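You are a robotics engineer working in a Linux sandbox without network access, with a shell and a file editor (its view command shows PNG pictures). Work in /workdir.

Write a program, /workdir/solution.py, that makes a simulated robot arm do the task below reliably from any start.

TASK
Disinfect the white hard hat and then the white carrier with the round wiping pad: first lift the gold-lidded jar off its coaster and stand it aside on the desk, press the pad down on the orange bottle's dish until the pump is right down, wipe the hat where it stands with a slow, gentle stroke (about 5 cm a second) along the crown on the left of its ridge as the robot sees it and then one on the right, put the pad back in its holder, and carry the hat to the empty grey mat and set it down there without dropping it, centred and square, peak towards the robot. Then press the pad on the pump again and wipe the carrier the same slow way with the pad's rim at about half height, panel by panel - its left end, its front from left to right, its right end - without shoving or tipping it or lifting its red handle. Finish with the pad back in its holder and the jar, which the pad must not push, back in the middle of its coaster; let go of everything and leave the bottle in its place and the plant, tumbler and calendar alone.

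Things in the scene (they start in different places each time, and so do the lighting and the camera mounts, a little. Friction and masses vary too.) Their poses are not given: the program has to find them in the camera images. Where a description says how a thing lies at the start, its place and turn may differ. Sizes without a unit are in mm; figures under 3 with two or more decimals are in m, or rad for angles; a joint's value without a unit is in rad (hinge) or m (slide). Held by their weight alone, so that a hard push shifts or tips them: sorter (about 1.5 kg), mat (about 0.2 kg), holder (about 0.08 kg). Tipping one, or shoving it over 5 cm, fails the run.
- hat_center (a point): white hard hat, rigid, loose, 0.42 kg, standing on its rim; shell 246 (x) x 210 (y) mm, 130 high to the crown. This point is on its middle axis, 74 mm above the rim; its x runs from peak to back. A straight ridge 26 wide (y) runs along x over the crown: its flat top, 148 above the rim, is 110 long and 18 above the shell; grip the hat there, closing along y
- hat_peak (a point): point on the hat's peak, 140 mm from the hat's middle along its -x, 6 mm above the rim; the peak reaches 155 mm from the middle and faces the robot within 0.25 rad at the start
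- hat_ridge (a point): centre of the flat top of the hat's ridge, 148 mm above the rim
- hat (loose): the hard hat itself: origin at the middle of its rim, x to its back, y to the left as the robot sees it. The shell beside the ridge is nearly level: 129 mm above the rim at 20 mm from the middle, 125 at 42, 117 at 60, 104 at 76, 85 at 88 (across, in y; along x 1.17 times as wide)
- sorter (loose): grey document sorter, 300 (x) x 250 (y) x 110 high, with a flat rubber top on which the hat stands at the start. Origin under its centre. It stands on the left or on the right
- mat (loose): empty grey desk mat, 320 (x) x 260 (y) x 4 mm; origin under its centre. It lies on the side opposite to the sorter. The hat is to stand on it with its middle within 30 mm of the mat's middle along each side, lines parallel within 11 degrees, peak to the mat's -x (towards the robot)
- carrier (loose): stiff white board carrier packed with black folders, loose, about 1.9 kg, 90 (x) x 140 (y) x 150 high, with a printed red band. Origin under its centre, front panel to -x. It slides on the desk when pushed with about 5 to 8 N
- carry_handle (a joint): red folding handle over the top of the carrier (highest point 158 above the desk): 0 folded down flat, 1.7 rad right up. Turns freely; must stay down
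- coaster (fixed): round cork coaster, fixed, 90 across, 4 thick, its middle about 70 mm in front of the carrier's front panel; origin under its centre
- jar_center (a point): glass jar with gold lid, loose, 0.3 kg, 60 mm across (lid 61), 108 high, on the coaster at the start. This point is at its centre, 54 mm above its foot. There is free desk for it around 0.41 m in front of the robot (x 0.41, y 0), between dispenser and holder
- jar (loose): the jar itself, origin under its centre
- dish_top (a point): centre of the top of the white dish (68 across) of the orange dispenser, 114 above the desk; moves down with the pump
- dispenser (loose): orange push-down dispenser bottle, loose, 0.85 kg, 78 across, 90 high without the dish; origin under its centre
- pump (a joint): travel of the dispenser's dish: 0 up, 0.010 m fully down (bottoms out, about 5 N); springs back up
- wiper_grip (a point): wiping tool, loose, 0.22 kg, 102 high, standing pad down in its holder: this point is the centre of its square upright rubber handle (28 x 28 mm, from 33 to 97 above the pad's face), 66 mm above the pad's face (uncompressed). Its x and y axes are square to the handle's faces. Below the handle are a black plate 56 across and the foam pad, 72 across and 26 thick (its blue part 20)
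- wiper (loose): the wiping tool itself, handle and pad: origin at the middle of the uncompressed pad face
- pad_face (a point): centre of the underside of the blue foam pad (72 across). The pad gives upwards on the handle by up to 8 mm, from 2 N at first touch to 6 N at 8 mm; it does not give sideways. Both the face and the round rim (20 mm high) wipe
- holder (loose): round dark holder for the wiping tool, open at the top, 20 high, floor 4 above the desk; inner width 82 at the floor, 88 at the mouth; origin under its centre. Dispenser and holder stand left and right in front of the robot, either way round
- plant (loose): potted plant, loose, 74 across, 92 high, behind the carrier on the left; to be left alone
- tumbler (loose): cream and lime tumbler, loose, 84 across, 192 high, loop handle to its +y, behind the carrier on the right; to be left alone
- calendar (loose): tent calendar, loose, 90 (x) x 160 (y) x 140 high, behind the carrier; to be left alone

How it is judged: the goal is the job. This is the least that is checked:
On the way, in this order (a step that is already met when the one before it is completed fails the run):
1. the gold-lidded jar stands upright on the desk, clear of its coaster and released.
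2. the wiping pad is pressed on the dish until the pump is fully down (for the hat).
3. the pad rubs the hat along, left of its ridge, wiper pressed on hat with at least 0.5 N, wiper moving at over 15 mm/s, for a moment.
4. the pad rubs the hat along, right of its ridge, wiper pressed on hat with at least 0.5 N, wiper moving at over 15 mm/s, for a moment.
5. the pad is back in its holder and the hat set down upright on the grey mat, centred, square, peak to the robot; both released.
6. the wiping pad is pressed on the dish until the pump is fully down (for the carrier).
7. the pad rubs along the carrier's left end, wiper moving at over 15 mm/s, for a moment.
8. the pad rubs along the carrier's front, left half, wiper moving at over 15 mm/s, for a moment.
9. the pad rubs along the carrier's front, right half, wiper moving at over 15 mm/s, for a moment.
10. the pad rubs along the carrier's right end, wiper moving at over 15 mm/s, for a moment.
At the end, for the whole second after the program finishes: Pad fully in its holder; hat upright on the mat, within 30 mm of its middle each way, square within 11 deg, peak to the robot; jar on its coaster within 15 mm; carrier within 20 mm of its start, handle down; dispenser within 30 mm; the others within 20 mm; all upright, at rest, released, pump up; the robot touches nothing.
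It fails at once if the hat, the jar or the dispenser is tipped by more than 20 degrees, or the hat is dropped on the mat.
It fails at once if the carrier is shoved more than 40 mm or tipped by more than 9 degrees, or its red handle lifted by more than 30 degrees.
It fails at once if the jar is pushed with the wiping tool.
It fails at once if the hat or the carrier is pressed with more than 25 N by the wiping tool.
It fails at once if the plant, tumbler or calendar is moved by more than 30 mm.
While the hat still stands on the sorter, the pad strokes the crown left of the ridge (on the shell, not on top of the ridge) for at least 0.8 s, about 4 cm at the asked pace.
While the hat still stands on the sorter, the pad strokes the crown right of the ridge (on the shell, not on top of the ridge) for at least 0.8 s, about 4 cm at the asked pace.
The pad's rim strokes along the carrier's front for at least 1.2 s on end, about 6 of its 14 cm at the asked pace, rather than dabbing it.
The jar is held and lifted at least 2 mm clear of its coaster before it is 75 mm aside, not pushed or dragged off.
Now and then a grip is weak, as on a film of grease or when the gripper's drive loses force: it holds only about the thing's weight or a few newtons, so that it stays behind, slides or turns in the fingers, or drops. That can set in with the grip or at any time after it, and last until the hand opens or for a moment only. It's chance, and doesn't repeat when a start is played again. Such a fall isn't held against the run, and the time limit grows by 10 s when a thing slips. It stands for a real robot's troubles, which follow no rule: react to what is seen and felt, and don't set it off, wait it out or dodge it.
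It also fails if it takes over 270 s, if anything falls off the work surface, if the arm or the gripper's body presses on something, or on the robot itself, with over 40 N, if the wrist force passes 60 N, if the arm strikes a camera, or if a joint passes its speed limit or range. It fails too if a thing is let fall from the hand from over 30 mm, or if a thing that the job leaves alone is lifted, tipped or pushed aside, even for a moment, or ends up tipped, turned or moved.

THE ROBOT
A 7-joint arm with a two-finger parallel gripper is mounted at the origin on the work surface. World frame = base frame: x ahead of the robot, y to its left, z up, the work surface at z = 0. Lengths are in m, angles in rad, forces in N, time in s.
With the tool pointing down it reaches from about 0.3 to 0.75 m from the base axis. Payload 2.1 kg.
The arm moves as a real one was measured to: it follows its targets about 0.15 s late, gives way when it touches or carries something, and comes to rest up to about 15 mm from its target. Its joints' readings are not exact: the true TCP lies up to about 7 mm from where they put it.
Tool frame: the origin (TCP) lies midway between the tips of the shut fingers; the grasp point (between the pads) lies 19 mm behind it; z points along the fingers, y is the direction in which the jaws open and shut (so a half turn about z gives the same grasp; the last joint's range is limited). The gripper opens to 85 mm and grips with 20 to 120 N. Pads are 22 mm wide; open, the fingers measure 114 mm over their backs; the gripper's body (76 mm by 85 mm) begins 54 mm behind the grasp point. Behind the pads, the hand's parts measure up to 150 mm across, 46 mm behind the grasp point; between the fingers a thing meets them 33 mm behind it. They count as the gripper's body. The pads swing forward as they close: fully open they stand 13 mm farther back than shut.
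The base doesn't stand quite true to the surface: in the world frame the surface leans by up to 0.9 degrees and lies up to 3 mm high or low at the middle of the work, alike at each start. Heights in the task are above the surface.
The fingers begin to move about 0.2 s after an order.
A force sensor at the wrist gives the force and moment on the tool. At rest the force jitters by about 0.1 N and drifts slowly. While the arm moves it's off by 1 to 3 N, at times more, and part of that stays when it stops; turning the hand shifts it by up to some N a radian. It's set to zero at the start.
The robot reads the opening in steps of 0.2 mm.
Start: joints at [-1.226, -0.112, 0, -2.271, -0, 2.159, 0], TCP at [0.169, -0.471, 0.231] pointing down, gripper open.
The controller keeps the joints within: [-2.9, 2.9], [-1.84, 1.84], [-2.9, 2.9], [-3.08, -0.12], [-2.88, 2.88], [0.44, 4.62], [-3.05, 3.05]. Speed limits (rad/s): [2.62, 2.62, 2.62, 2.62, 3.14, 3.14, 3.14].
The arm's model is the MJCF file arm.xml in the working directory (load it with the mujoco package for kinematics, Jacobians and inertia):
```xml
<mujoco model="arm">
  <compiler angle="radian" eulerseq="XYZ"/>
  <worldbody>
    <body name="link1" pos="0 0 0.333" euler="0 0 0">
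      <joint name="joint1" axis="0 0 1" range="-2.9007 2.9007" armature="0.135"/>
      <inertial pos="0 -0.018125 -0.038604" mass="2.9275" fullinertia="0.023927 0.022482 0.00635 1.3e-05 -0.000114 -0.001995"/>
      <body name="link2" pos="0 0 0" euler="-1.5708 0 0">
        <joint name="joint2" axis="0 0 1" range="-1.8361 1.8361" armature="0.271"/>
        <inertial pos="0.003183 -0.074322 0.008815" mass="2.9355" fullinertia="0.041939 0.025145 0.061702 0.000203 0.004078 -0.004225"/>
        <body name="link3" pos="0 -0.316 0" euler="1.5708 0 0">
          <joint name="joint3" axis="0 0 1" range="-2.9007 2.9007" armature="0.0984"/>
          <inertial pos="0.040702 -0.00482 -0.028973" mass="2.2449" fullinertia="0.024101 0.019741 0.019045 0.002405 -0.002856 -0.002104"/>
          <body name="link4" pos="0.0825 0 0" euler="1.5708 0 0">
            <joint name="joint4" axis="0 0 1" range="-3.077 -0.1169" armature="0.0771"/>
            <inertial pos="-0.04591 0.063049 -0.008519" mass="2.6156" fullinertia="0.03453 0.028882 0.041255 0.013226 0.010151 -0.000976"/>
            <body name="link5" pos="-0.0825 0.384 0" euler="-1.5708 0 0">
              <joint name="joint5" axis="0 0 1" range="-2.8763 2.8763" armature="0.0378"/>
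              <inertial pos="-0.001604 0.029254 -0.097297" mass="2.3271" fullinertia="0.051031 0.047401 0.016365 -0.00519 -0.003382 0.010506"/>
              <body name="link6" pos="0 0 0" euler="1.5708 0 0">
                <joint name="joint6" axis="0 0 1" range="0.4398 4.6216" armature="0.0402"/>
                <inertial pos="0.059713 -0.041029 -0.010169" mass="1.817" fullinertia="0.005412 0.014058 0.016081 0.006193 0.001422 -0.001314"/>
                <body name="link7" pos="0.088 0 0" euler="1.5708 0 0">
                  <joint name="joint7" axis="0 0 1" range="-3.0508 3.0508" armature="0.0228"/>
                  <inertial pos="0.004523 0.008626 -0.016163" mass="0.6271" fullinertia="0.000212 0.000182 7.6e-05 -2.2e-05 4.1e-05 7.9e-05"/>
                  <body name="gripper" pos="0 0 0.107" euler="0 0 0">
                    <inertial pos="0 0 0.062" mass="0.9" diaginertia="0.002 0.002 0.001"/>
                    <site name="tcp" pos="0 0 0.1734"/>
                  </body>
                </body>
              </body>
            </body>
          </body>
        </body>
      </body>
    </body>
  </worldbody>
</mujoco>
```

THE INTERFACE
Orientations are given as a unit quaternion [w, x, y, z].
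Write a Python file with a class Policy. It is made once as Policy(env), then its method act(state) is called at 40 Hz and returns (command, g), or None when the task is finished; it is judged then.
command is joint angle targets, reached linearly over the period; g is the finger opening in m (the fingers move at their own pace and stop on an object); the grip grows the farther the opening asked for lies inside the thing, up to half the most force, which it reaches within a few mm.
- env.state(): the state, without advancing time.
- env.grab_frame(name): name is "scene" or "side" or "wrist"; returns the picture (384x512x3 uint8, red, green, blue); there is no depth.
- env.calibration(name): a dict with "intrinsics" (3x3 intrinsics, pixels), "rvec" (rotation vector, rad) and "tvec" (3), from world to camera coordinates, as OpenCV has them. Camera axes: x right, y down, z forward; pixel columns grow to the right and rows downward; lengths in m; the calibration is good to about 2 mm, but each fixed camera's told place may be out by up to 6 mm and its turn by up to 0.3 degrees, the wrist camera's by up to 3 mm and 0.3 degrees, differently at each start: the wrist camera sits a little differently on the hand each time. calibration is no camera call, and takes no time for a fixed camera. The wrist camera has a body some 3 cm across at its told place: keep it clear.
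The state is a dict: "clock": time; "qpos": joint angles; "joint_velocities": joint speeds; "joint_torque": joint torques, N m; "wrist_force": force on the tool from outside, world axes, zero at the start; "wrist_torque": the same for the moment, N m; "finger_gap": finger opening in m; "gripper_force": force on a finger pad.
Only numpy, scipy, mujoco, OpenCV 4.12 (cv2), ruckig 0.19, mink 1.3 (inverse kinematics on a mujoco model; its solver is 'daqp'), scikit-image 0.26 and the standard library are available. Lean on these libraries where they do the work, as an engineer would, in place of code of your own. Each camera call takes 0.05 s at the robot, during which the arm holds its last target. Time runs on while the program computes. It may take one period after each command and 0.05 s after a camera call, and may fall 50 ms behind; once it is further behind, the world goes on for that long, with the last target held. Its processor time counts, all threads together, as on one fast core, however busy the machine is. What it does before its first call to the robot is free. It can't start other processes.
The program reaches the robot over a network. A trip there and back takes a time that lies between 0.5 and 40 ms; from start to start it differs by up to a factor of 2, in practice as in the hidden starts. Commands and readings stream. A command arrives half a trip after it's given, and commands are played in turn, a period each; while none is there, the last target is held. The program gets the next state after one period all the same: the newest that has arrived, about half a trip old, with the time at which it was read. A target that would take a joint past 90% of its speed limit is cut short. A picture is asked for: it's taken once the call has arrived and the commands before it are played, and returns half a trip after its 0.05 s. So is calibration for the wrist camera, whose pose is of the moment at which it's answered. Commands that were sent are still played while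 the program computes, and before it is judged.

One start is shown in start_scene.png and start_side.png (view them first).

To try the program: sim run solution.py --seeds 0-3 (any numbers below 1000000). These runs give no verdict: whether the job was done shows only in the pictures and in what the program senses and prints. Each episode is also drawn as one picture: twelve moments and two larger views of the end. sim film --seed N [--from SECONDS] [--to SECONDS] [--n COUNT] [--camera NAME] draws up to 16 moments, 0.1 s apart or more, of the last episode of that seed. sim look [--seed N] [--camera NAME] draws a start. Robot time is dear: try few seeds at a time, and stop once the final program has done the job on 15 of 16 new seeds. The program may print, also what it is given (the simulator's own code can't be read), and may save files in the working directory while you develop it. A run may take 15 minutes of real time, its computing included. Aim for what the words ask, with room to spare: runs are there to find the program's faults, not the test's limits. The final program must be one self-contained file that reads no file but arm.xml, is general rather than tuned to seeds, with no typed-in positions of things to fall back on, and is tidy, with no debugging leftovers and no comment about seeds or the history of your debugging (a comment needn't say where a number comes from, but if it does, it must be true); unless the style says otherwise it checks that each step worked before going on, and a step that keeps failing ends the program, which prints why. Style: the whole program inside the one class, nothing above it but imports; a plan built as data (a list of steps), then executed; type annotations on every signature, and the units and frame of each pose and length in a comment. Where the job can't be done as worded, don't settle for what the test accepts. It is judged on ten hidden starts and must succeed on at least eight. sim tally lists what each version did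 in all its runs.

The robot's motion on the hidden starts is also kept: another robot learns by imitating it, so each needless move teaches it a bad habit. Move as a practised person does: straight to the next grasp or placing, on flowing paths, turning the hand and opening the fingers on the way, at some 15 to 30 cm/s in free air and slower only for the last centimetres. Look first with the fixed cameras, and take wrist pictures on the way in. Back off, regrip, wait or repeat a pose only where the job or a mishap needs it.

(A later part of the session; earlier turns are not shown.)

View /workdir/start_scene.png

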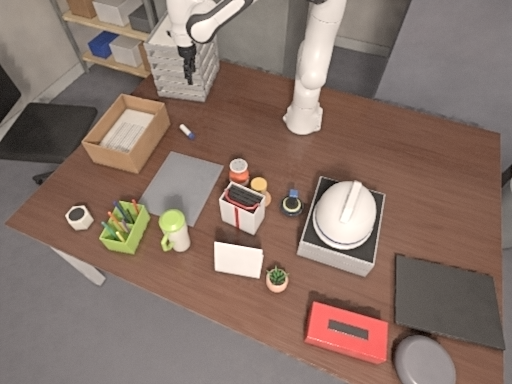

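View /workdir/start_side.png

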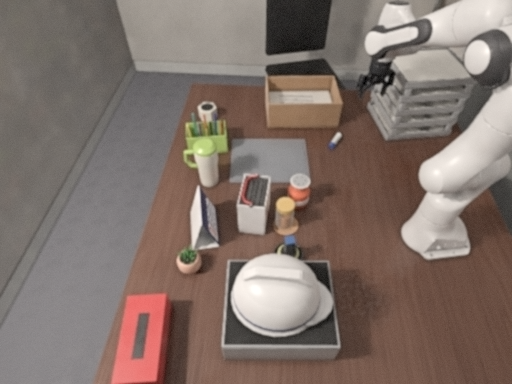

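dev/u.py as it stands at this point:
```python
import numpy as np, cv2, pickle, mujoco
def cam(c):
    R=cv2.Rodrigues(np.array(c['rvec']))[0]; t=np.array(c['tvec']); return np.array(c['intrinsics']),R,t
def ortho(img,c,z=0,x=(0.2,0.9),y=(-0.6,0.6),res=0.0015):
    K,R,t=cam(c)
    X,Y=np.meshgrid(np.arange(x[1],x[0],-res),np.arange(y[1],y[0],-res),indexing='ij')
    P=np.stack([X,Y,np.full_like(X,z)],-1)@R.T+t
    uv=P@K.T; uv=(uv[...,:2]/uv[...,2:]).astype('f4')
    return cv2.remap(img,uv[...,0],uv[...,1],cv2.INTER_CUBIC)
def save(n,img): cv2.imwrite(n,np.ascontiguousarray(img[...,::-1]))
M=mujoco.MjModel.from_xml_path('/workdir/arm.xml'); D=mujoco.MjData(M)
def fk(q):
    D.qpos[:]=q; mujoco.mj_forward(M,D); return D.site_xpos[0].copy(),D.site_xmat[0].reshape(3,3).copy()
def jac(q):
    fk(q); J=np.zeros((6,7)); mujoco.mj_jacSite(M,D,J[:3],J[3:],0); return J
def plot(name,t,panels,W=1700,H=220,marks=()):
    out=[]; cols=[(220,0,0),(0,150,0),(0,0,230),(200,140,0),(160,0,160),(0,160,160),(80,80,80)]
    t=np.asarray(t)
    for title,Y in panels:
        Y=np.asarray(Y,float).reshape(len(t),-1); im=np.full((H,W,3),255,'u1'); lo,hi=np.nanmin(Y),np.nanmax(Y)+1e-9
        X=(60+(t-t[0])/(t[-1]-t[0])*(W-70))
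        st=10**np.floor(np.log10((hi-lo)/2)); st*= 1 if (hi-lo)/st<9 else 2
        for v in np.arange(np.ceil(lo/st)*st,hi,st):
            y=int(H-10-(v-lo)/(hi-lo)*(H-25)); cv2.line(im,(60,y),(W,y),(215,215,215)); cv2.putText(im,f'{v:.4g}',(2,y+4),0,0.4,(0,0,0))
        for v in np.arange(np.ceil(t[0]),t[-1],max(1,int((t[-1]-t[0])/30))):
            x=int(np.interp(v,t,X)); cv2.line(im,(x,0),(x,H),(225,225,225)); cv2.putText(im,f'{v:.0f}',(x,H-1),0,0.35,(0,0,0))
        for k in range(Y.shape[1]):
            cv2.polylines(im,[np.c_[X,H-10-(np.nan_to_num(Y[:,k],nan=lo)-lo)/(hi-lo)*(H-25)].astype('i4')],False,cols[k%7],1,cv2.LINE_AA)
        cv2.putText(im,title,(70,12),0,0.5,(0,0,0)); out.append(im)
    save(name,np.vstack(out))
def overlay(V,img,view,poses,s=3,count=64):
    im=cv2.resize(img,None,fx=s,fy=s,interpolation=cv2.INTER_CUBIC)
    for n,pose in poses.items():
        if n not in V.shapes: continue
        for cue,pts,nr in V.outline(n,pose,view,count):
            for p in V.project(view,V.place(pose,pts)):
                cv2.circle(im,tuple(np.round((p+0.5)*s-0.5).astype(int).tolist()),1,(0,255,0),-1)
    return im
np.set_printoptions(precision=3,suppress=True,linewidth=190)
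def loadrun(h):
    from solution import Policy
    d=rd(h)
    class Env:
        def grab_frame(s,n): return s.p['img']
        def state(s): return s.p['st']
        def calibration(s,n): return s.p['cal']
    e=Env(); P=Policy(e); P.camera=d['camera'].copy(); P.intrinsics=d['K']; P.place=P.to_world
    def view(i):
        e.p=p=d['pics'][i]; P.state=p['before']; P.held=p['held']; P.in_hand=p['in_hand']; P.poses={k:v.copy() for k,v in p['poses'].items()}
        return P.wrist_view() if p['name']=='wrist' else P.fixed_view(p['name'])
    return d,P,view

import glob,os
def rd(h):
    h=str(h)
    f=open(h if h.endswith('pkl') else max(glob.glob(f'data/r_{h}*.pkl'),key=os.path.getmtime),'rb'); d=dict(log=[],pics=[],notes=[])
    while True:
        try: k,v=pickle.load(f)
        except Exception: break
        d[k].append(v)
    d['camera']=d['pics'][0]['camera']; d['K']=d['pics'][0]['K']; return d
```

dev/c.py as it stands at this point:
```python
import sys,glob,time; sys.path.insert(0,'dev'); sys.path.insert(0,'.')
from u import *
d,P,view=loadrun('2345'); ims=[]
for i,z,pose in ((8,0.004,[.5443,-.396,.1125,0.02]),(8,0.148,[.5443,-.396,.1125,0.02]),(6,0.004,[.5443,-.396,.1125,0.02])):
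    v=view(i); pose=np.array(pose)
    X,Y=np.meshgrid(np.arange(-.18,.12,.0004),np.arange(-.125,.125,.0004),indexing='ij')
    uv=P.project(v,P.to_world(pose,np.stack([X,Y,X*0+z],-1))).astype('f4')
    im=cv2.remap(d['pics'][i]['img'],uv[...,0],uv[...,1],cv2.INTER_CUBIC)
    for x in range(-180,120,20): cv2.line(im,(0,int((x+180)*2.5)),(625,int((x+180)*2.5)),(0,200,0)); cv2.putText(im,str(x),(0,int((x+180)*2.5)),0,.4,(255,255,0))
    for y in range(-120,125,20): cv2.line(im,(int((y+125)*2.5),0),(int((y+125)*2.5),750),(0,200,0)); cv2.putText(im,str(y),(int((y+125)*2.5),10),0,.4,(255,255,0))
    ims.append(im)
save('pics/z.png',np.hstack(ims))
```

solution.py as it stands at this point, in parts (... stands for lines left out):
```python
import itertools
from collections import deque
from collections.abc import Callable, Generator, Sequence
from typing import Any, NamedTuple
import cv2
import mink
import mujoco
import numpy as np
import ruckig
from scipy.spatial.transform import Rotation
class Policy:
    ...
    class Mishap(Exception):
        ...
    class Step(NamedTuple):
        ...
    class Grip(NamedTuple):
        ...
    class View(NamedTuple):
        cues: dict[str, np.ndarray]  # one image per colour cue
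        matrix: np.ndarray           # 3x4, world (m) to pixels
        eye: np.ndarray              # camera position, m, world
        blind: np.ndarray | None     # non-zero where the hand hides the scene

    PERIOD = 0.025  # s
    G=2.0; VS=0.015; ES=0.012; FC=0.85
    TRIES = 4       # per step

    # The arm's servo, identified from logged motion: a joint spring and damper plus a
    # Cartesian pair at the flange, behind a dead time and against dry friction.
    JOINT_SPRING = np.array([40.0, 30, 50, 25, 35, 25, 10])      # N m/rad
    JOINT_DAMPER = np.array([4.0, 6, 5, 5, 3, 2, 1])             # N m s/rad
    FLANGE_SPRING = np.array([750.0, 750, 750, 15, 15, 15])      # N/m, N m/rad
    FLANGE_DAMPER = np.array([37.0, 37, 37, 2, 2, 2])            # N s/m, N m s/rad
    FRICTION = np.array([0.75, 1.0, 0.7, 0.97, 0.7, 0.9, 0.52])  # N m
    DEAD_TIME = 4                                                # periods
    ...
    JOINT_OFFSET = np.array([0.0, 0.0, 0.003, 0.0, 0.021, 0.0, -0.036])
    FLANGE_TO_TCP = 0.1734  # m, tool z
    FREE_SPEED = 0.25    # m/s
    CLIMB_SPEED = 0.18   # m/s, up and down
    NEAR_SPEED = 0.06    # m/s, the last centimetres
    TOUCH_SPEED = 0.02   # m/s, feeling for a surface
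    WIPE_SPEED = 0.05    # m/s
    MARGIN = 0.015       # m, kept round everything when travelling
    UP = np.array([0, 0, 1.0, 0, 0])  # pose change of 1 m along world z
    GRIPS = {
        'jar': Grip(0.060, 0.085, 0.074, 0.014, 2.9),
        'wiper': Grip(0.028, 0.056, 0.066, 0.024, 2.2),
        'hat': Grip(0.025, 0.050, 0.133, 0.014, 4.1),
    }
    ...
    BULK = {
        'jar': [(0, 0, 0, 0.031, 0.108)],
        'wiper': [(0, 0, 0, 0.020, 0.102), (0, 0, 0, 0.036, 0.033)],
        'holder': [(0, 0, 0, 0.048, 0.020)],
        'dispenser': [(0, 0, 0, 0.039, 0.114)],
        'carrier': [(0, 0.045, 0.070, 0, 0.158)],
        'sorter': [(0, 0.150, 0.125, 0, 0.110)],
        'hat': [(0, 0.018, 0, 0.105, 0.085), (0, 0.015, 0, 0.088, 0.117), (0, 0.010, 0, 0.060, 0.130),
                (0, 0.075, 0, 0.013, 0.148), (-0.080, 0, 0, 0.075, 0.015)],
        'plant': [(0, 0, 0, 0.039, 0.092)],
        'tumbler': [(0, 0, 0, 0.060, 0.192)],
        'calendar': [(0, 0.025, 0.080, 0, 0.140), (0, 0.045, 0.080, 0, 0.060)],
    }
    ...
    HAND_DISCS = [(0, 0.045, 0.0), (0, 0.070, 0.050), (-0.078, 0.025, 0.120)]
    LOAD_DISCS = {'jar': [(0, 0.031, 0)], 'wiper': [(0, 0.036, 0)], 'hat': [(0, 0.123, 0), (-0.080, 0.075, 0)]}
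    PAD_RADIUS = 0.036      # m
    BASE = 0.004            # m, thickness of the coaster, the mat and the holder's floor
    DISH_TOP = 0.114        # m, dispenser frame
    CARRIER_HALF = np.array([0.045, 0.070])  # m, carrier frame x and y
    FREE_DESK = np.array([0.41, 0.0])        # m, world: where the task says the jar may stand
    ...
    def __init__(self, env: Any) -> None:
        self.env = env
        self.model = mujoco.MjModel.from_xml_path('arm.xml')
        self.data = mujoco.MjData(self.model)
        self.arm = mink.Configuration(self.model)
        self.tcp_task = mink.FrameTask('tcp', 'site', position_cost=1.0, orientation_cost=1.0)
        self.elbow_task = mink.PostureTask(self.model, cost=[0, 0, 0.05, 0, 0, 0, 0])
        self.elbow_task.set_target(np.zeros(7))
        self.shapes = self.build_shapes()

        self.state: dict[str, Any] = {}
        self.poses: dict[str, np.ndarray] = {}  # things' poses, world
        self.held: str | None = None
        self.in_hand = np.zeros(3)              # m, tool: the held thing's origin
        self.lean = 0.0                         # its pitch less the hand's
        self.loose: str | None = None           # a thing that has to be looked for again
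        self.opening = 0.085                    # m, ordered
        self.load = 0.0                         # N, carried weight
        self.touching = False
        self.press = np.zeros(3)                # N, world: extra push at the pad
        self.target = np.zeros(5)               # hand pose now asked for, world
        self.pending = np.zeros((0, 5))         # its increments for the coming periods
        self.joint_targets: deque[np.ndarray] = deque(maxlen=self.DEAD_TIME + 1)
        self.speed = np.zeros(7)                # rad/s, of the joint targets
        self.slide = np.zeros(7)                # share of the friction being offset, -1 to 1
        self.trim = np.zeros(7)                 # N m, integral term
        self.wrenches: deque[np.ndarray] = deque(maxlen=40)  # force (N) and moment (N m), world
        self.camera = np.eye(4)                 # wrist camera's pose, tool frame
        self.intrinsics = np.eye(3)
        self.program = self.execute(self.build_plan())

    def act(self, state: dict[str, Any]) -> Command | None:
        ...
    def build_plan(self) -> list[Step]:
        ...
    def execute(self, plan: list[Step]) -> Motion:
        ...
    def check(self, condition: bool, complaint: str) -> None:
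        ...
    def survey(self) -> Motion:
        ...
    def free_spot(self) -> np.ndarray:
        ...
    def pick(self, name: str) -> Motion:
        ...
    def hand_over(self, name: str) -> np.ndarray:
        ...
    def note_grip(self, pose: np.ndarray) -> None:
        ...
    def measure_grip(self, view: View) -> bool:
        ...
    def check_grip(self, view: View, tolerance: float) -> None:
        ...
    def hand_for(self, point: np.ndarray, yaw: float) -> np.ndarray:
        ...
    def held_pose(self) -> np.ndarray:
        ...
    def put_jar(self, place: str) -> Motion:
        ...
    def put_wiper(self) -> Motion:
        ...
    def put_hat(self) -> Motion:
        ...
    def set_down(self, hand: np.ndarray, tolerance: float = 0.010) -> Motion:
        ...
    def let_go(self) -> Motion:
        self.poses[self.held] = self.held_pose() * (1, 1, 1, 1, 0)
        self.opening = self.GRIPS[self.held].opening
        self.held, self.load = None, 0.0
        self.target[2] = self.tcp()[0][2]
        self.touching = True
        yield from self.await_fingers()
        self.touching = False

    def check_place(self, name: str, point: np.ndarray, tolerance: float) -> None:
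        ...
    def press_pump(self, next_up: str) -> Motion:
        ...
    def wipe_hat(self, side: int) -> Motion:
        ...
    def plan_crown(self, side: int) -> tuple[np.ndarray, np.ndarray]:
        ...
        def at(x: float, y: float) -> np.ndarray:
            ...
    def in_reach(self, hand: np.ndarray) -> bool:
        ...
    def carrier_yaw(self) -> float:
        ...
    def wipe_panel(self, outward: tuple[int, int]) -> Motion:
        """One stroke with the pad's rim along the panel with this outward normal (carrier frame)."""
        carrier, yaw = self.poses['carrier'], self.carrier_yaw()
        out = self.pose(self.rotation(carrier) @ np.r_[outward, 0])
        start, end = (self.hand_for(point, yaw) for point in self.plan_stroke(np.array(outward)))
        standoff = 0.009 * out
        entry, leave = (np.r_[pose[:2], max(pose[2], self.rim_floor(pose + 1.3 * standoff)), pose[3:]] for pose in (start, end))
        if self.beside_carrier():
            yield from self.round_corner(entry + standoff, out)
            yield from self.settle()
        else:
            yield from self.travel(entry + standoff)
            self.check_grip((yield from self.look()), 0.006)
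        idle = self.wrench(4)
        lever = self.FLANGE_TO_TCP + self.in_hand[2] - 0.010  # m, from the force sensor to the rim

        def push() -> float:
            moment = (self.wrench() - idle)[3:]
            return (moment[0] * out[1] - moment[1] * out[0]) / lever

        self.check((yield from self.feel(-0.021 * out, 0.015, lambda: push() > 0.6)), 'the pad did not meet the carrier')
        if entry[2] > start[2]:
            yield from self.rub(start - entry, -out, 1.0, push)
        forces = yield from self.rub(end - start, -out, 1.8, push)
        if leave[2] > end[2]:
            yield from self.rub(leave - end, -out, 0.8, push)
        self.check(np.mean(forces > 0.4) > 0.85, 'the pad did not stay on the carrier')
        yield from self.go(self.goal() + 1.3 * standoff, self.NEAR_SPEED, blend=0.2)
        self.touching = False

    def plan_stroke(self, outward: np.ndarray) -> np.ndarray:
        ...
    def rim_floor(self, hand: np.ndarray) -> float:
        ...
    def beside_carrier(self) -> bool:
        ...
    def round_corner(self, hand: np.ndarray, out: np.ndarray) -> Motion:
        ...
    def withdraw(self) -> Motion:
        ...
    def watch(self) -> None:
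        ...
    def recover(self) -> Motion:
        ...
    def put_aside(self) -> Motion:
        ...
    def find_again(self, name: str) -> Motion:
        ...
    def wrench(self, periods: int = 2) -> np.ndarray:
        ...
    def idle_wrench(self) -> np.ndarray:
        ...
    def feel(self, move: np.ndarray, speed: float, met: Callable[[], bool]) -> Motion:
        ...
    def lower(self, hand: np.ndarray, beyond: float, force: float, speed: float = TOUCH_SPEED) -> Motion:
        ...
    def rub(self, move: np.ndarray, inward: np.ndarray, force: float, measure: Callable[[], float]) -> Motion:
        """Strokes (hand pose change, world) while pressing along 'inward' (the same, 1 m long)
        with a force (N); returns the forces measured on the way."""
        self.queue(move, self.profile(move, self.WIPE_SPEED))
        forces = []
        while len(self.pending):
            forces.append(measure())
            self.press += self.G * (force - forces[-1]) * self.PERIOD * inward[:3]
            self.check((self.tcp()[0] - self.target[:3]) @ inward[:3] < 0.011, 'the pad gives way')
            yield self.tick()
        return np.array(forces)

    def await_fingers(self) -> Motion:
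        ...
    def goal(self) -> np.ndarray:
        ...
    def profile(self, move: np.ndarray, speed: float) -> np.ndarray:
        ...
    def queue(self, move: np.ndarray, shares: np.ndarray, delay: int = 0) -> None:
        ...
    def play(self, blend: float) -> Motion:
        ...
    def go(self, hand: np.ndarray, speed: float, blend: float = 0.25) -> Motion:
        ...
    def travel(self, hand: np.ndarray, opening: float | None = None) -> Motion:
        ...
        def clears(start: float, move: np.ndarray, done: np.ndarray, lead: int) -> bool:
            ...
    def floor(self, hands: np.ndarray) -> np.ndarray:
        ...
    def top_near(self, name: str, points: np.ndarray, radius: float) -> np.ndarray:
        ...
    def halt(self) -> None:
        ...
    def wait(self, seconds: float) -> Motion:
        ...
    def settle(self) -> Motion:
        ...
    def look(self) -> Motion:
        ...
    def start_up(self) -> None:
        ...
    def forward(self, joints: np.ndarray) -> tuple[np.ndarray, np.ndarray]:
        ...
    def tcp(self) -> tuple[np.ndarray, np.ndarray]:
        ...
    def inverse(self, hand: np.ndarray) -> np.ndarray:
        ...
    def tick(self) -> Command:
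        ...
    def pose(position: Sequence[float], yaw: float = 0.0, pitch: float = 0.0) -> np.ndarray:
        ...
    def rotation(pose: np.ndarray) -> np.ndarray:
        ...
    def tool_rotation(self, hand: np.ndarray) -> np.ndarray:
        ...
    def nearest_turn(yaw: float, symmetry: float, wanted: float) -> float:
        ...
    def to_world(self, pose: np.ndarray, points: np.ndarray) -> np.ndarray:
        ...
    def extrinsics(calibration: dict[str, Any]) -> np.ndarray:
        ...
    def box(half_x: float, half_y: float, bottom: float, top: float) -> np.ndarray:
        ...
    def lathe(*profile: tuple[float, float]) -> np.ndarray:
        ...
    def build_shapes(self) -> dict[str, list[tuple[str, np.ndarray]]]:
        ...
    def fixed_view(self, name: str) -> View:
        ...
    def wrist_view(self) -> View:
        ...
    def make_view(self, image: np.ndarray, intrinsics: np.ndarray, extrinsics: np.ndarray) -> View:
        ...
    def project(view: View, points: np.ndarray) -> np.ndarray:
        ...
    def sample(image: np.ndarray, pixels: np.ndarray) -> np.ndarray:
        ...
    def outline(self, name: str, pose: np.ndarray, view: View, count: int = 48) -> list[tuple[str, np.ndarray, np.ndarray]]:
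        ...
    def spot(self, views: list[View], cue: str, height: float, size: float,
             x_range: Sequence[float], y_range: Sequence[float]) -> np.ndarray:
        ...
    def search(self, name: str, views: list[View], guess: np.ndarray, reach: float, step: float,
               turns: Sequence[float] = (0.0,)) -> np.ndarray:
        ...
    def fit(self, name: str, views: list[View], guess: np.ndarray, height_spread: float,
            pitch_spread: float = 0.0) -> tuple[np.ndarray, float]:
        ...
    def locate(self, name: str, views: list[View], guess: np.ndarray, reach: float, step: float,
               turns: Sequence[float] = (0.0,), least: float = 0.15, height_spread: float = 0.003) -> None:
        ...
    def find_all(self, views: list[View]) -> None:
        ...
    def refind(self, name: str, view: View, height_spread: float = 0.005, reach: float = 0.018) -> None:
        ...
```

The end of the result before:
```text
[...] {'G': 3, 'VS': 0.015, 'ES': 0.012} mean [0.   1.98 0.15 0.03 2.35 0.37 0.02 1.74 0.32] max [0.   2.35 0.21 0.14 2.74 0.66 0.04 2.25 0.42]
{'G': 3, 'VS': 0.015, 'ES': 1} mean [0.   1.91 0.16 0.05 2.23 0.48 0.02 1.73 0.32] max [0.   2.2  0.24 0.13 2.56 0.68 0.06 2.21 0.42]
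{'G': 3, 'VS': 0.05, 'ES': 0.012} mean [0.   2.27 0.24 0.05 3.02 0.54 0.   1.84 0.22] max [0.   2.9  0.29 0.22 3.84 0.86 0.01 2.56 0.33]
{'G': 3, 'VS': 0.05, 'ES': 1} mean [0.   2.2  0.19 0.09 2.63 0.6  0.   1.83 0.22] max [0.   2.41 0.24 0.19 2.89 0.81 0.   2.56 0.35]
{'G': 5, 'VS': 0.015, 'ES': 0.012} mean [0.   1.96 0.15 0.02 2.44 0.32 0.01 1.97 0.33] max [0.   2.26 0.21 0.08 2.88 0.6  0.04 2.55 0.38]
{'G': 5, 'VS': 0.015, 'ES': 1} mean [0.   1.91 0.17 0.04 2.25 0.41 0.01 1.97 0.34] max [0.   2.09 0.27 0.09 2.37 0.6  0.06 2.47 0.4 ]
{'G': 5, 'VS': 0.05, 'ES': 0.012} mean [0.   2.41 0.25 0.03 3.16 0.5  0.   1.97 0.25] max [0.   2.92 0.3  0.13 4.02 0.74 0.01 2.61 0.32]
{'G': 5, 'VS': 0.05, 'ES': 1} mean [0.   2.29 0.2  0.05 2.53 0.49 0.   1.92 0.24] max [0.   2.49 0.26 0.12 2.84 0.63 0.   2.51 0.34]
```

```bash
cd /workdir; OMP_NUM_THREADS=1 python dev/lsim2.py "[dict(G=g,VS=v,ES=e,F=f) for f in (2.0,) for g in (5,8,12) for v in (0.015,0.006) for e in (0.006,0.012)]+[dict(G=6,VS=0.008,ES=.012,F=2.0)]"
```

View /workdir/pics/p.png

```text
{'G': 5, 'VS': 0.015, 'ES': 0.006, 'F': 2.0} mean [0.   2.25 0.19 0.01 2.95 0.35 0.01 2.16 0.35] max [0.   2.64 0.28 0.05 3.77 0.72 0.01 2.92 0.45]
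{'G': 5, 'VS': 0.015, 'ES': 0.012, 'F': 2.0} mean [0.   2.17 0.17 0.01 2.58 0.33 0.01 2.19 0.36] max [0.   2.49 0.25 0.06 2.98 0.6  0.03 2.83 0.42]
{'G': 5, 'VS': 0.006, 'ES': 0.006, 'F': 2.0} mean [0.   2.03 0.2  0.01 2.43 0.3  0.01 2.14 0.32] max [0.   2.25 0.24 0.04 2.93 0.51 0.01 2.94 0.48]
{'G': 5, 'VS': 0.006, 'ES': 0.012, 'F': 2.0} mean [0.   2.01 0.19 0.01 2.44 0.3  0.01 2.15 0.32] max [0.   2.18 0.23 0.04 2.95 0.53 0.01 2.82 0.41]
{'G': 8, 'VS': 0.015, 'ES': 0.006, 'F': 2.0} mean [0.   2.32 0.2  0.   3.21 0.36 0.   2.77 0.39] max [0.   2.82 0.33 0.03 4.25 0.7  0.01 3.47 0.56]
{'G': 8, 'VS': 0.015, 'ES': 0.012, 'F': 2.0} mean [0.   2.26 0.19 0.01 2.88 0.32 0.   2.79 0.41] max [0.   2.68 0.3  0.05 3.37 0.61 0.01 3.39 0.53]
{'G': 8, 'VS': 0.006, 'ES': 0.006, 'F': 2.0} mean [0.   2.21 0.22 0.01 2.62 0.3  0.01 2.74 0.37] max [0.   2.4  0.27 0.04 2.94 0.56 0.01 3.55 0.61]
{'G': 8, 'VS': 0.006, 'ES': 0.012, 'F': 2.0} mean [0.   2.18 0.21 0.01 2.57 0.29 0.01 2.74 0.37] max [0.   2.31 0.26 0.03 2.99 0.53 0.01 3.38 0.53]
{'G': 12, 'VS': 0.015, 'ES': 0.006, 'F': 2.0} mean [0.   2.5  0.28 0.02 3.68 0.57 0.   3.45 0.61] max [0.   3.13 0.51 0.1  4.7  1.1  0.   3.94 0.94]
{'G': 12, 'VS': 0.015, 'ES': 0.012, 'F': 2.0} mean [0.   2.46 0.27 0.   3.31 0.48 0.   3.47 0.64] max [0.   3.02 0.48 0.03 3.89 0.76 0.   3.85 0.92]
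{'G': 12, 'VS': 0.006, 'ES': 0.006, 'F': 2.0} mean [0.   2.53 0.32 0.   3.11 0.43 0.01 3.41 0.6 ] max [0.   2.79 0.42 0.02 3.49 0.69 0.01 4.01 1.04]
{'G': 12, 'VS': 0.006, 'ES': 0.012, 'F': 2.0} mean [0.   2.51 0.31 0.   2.97 0.39 0.   3.4  0.61] max [0.   2.71 0.41 0.02 3.28 0.63 0.01 3.83 0.98]
{'G': 6, 'VS': 0.008, 'ES': 0.012, 'F': 2.0} mean [0.   2.08 0.19 0.01 2.37 0.29 0.01 2.38 0.35] max [0.   2.27 0.24 0.06 2.65 0.55 0.01 3.03 0.45]
```

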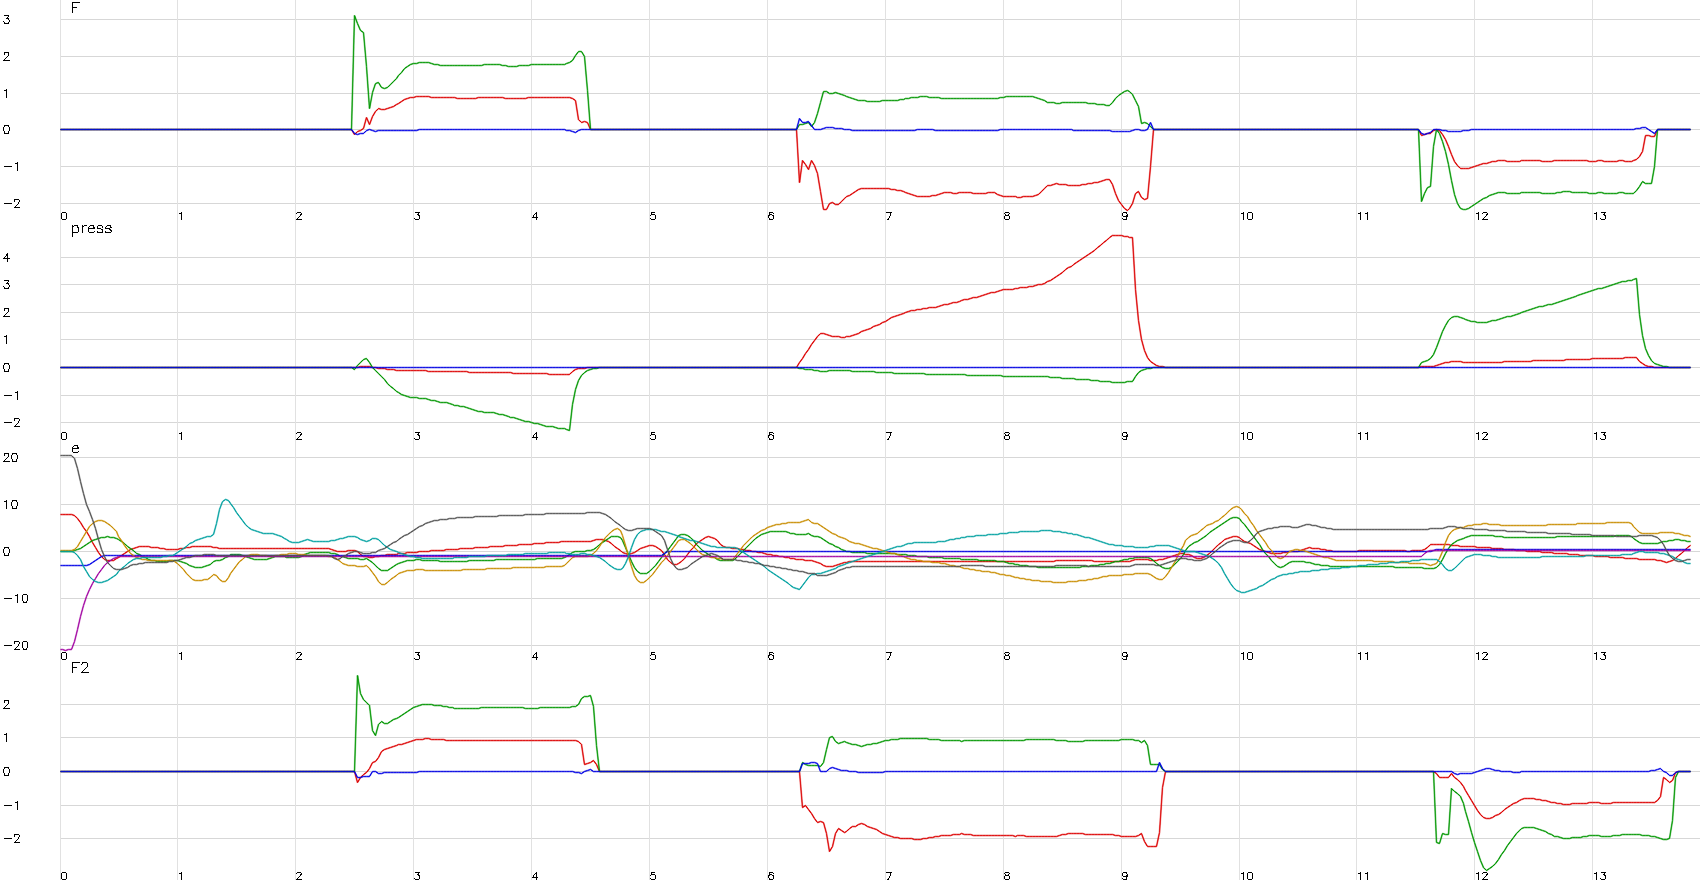

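```bash
cd /workdir; python - <<'E'
s=open('solution.py').read()
def rep(a,b):
    global s
    assert s.count(a)>=1,a
    s=s.replace(a,b)
rep("    G=2.0; VS=0.015; ES=0.012; FC=0.85\n","")
rep("self.VS","0.008"); rep("self.ES","0.012"); rep("self.FC","0.85")
rep("            self.press += self.G * (force - forces[-1]) * self.PERIOD * inward[:3]\n","            self.press = np.clip(self.press + 5.5 * self.PERIOD * (force - forces[-1]) * inward[:3], -10, 10)\n")
rep("-out, 1.8, push","-out, 2.0, push")
rep("""        yield from self.go(self.goal() + 1.3 * standoff, self.NEAR_SPEED, blend=0.2)
        self.touching = False
""","""        self.touching = False
        yield from self.go(self.goal() + 1.3 * standoff, self.NEAR_SPEED, blend=0.2)
""")
open('solution.py','w').write(s)
s=open('dev/u.py').read()
s=s.replace("P.in_hand=p['in_hand']; P.poses={k:v.copy() for k,v in p['poses'].items()}","P.in_hand=p['in_hand'][:3].copy(); P.lean=0; P.poses={k:np.r_[v,0][:5] for k,v in p['poses'].items()}; P.target=[l for l in d['log'] if l[0]['clock']<=max(p['st']['clock'],d['log'][0][0]['clock'])][-1][2]")
open('dev/u.py','w').write(s)
E
cat > dev/c.py <<'E'
import sys,glob,time; sys.path.insert(0,'dev'); sys.path.insert(0,'.')
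from u import *
ims=[]
for h in ('2345','9011'):
  d,P,view=loadrun(h)
  P.shapes['holder']=[('dark',P.lathe((0.045,0),(0.047,0.020)))]; P.shapes['coaster']=[('gold',P.lathe((0.045,0),(0.045,0.004)))]
  for i,p in enumerate(d['pics']):
    if i<2: continue
    v=view(i)
    if i==2:
        ps=d['pics'][3]['poses']; show={}
        for n in ('holder','coaster','wiper'):
            g=np.r_[ps[n],0]-(n=='coaster')*0.004*P.UP; r,q=P.fit(n,[v],g,0.0003); print(n,(r-g)*1000,q); show[n]=r
        ims.append(overlay(P,p['img'],v,show,3)[150:750,200:1400:1][:, :1200])
    if P.held:
        a=P.in_hand.copy(); t=time.process_time(); ok=P.measure_grip(v); print(h,i,P.held,a*1000,ok,P.in_hand*1000,round(P.lean,3),P.fit(P.held,[v],P.held_pose(),.01)[1],round(time.process_time()-t,3))
        if i in(3,5): ims.append(overlay(P,p['img'],v,{P.held:P.held_pose()},3)[400:1000,500:1100])
save('pics/z.png',np.vstack([np.hstack(ims[:3]),np.hstack(ims[3:])]))
E
python dev/c.py
```

View /workdir/pics/z.png

```text
holder [  -3.709   -1.519    0.074 -323.289   -0.   ] 0.3958333333333333
coaster [ -3.165   5.453   0.01  -25.064  -0.   ] 0.08333333333333333
wiper [ 0.293 -0.473 -0.329  3.573 -0.   ] 0.8854166666666666
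2345 3 jar [-0.163  0.    72.239] True [-3.043 -0.23  70.446] -0.0 1.0 0.005
2345 5 wiper [ 0.559  0.    65.809] True [ 5.478 -0.246 70.75 ] -0.033 0.8245614035087719 0.007
2345 6 wiper [ 0.559  0.    65.809] True [ 5.55  -0.303 72.464] -0.013 0.8421052631578947 0.007
2345 9 hat [  0.943   0.    133.299] True [  0.24   -0.293 133.863] -0.002 0.9814814814814815 0.012
2345 11 wiper [ 0.219  0.    67.051] True [ 4.981 -0.663 69.907] -0.034 0.8245614035087719 0.006
2345 13 jar [-2.345  0.    75.109] True [-1.518 -0.003 73.12 ] -0.0 1.0 0.004
holder [  1.255   8.564  -0.053 -23.38    0.   ] 0.4375
coaster [ -0.352  -3.675   0.024 -91.248  -0.   ] 0.5625
wiper [ 0.66   0.369 -0.23  25.784 -0.   ] 0.84375
9011 3 jar [ 0.075  0.    72.031] True [-2.392 -0.483 70.416] -0.0 0.8928571428571429 0.005
9011 5 wiper [ 0.156  0.    66.376] True [ 4.251 -1.134 73.331] -0.007 0.796875 0.006
9011 6 wiper [ 0.156  0.    66.376] True [ 4.706 -1.039 73.02 ] -0.007 0.8524590163934426 0.006
9011 7 wiper [ 0.156  0.    66.376] True [ 4.585 -0.803 71.026] -0.02 0.8448275862068966 0.006
9011 8 wiper [ 0.156  0.    66.376] True [ 4.593 -0.803 71.121] -0.019 0.8620689655172413 0.006
9011 9 wiper [ 0.156  0.    66.376] True [ 4.633 -0.781 71.254] -0.018 0.847457627118644 0.006
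```

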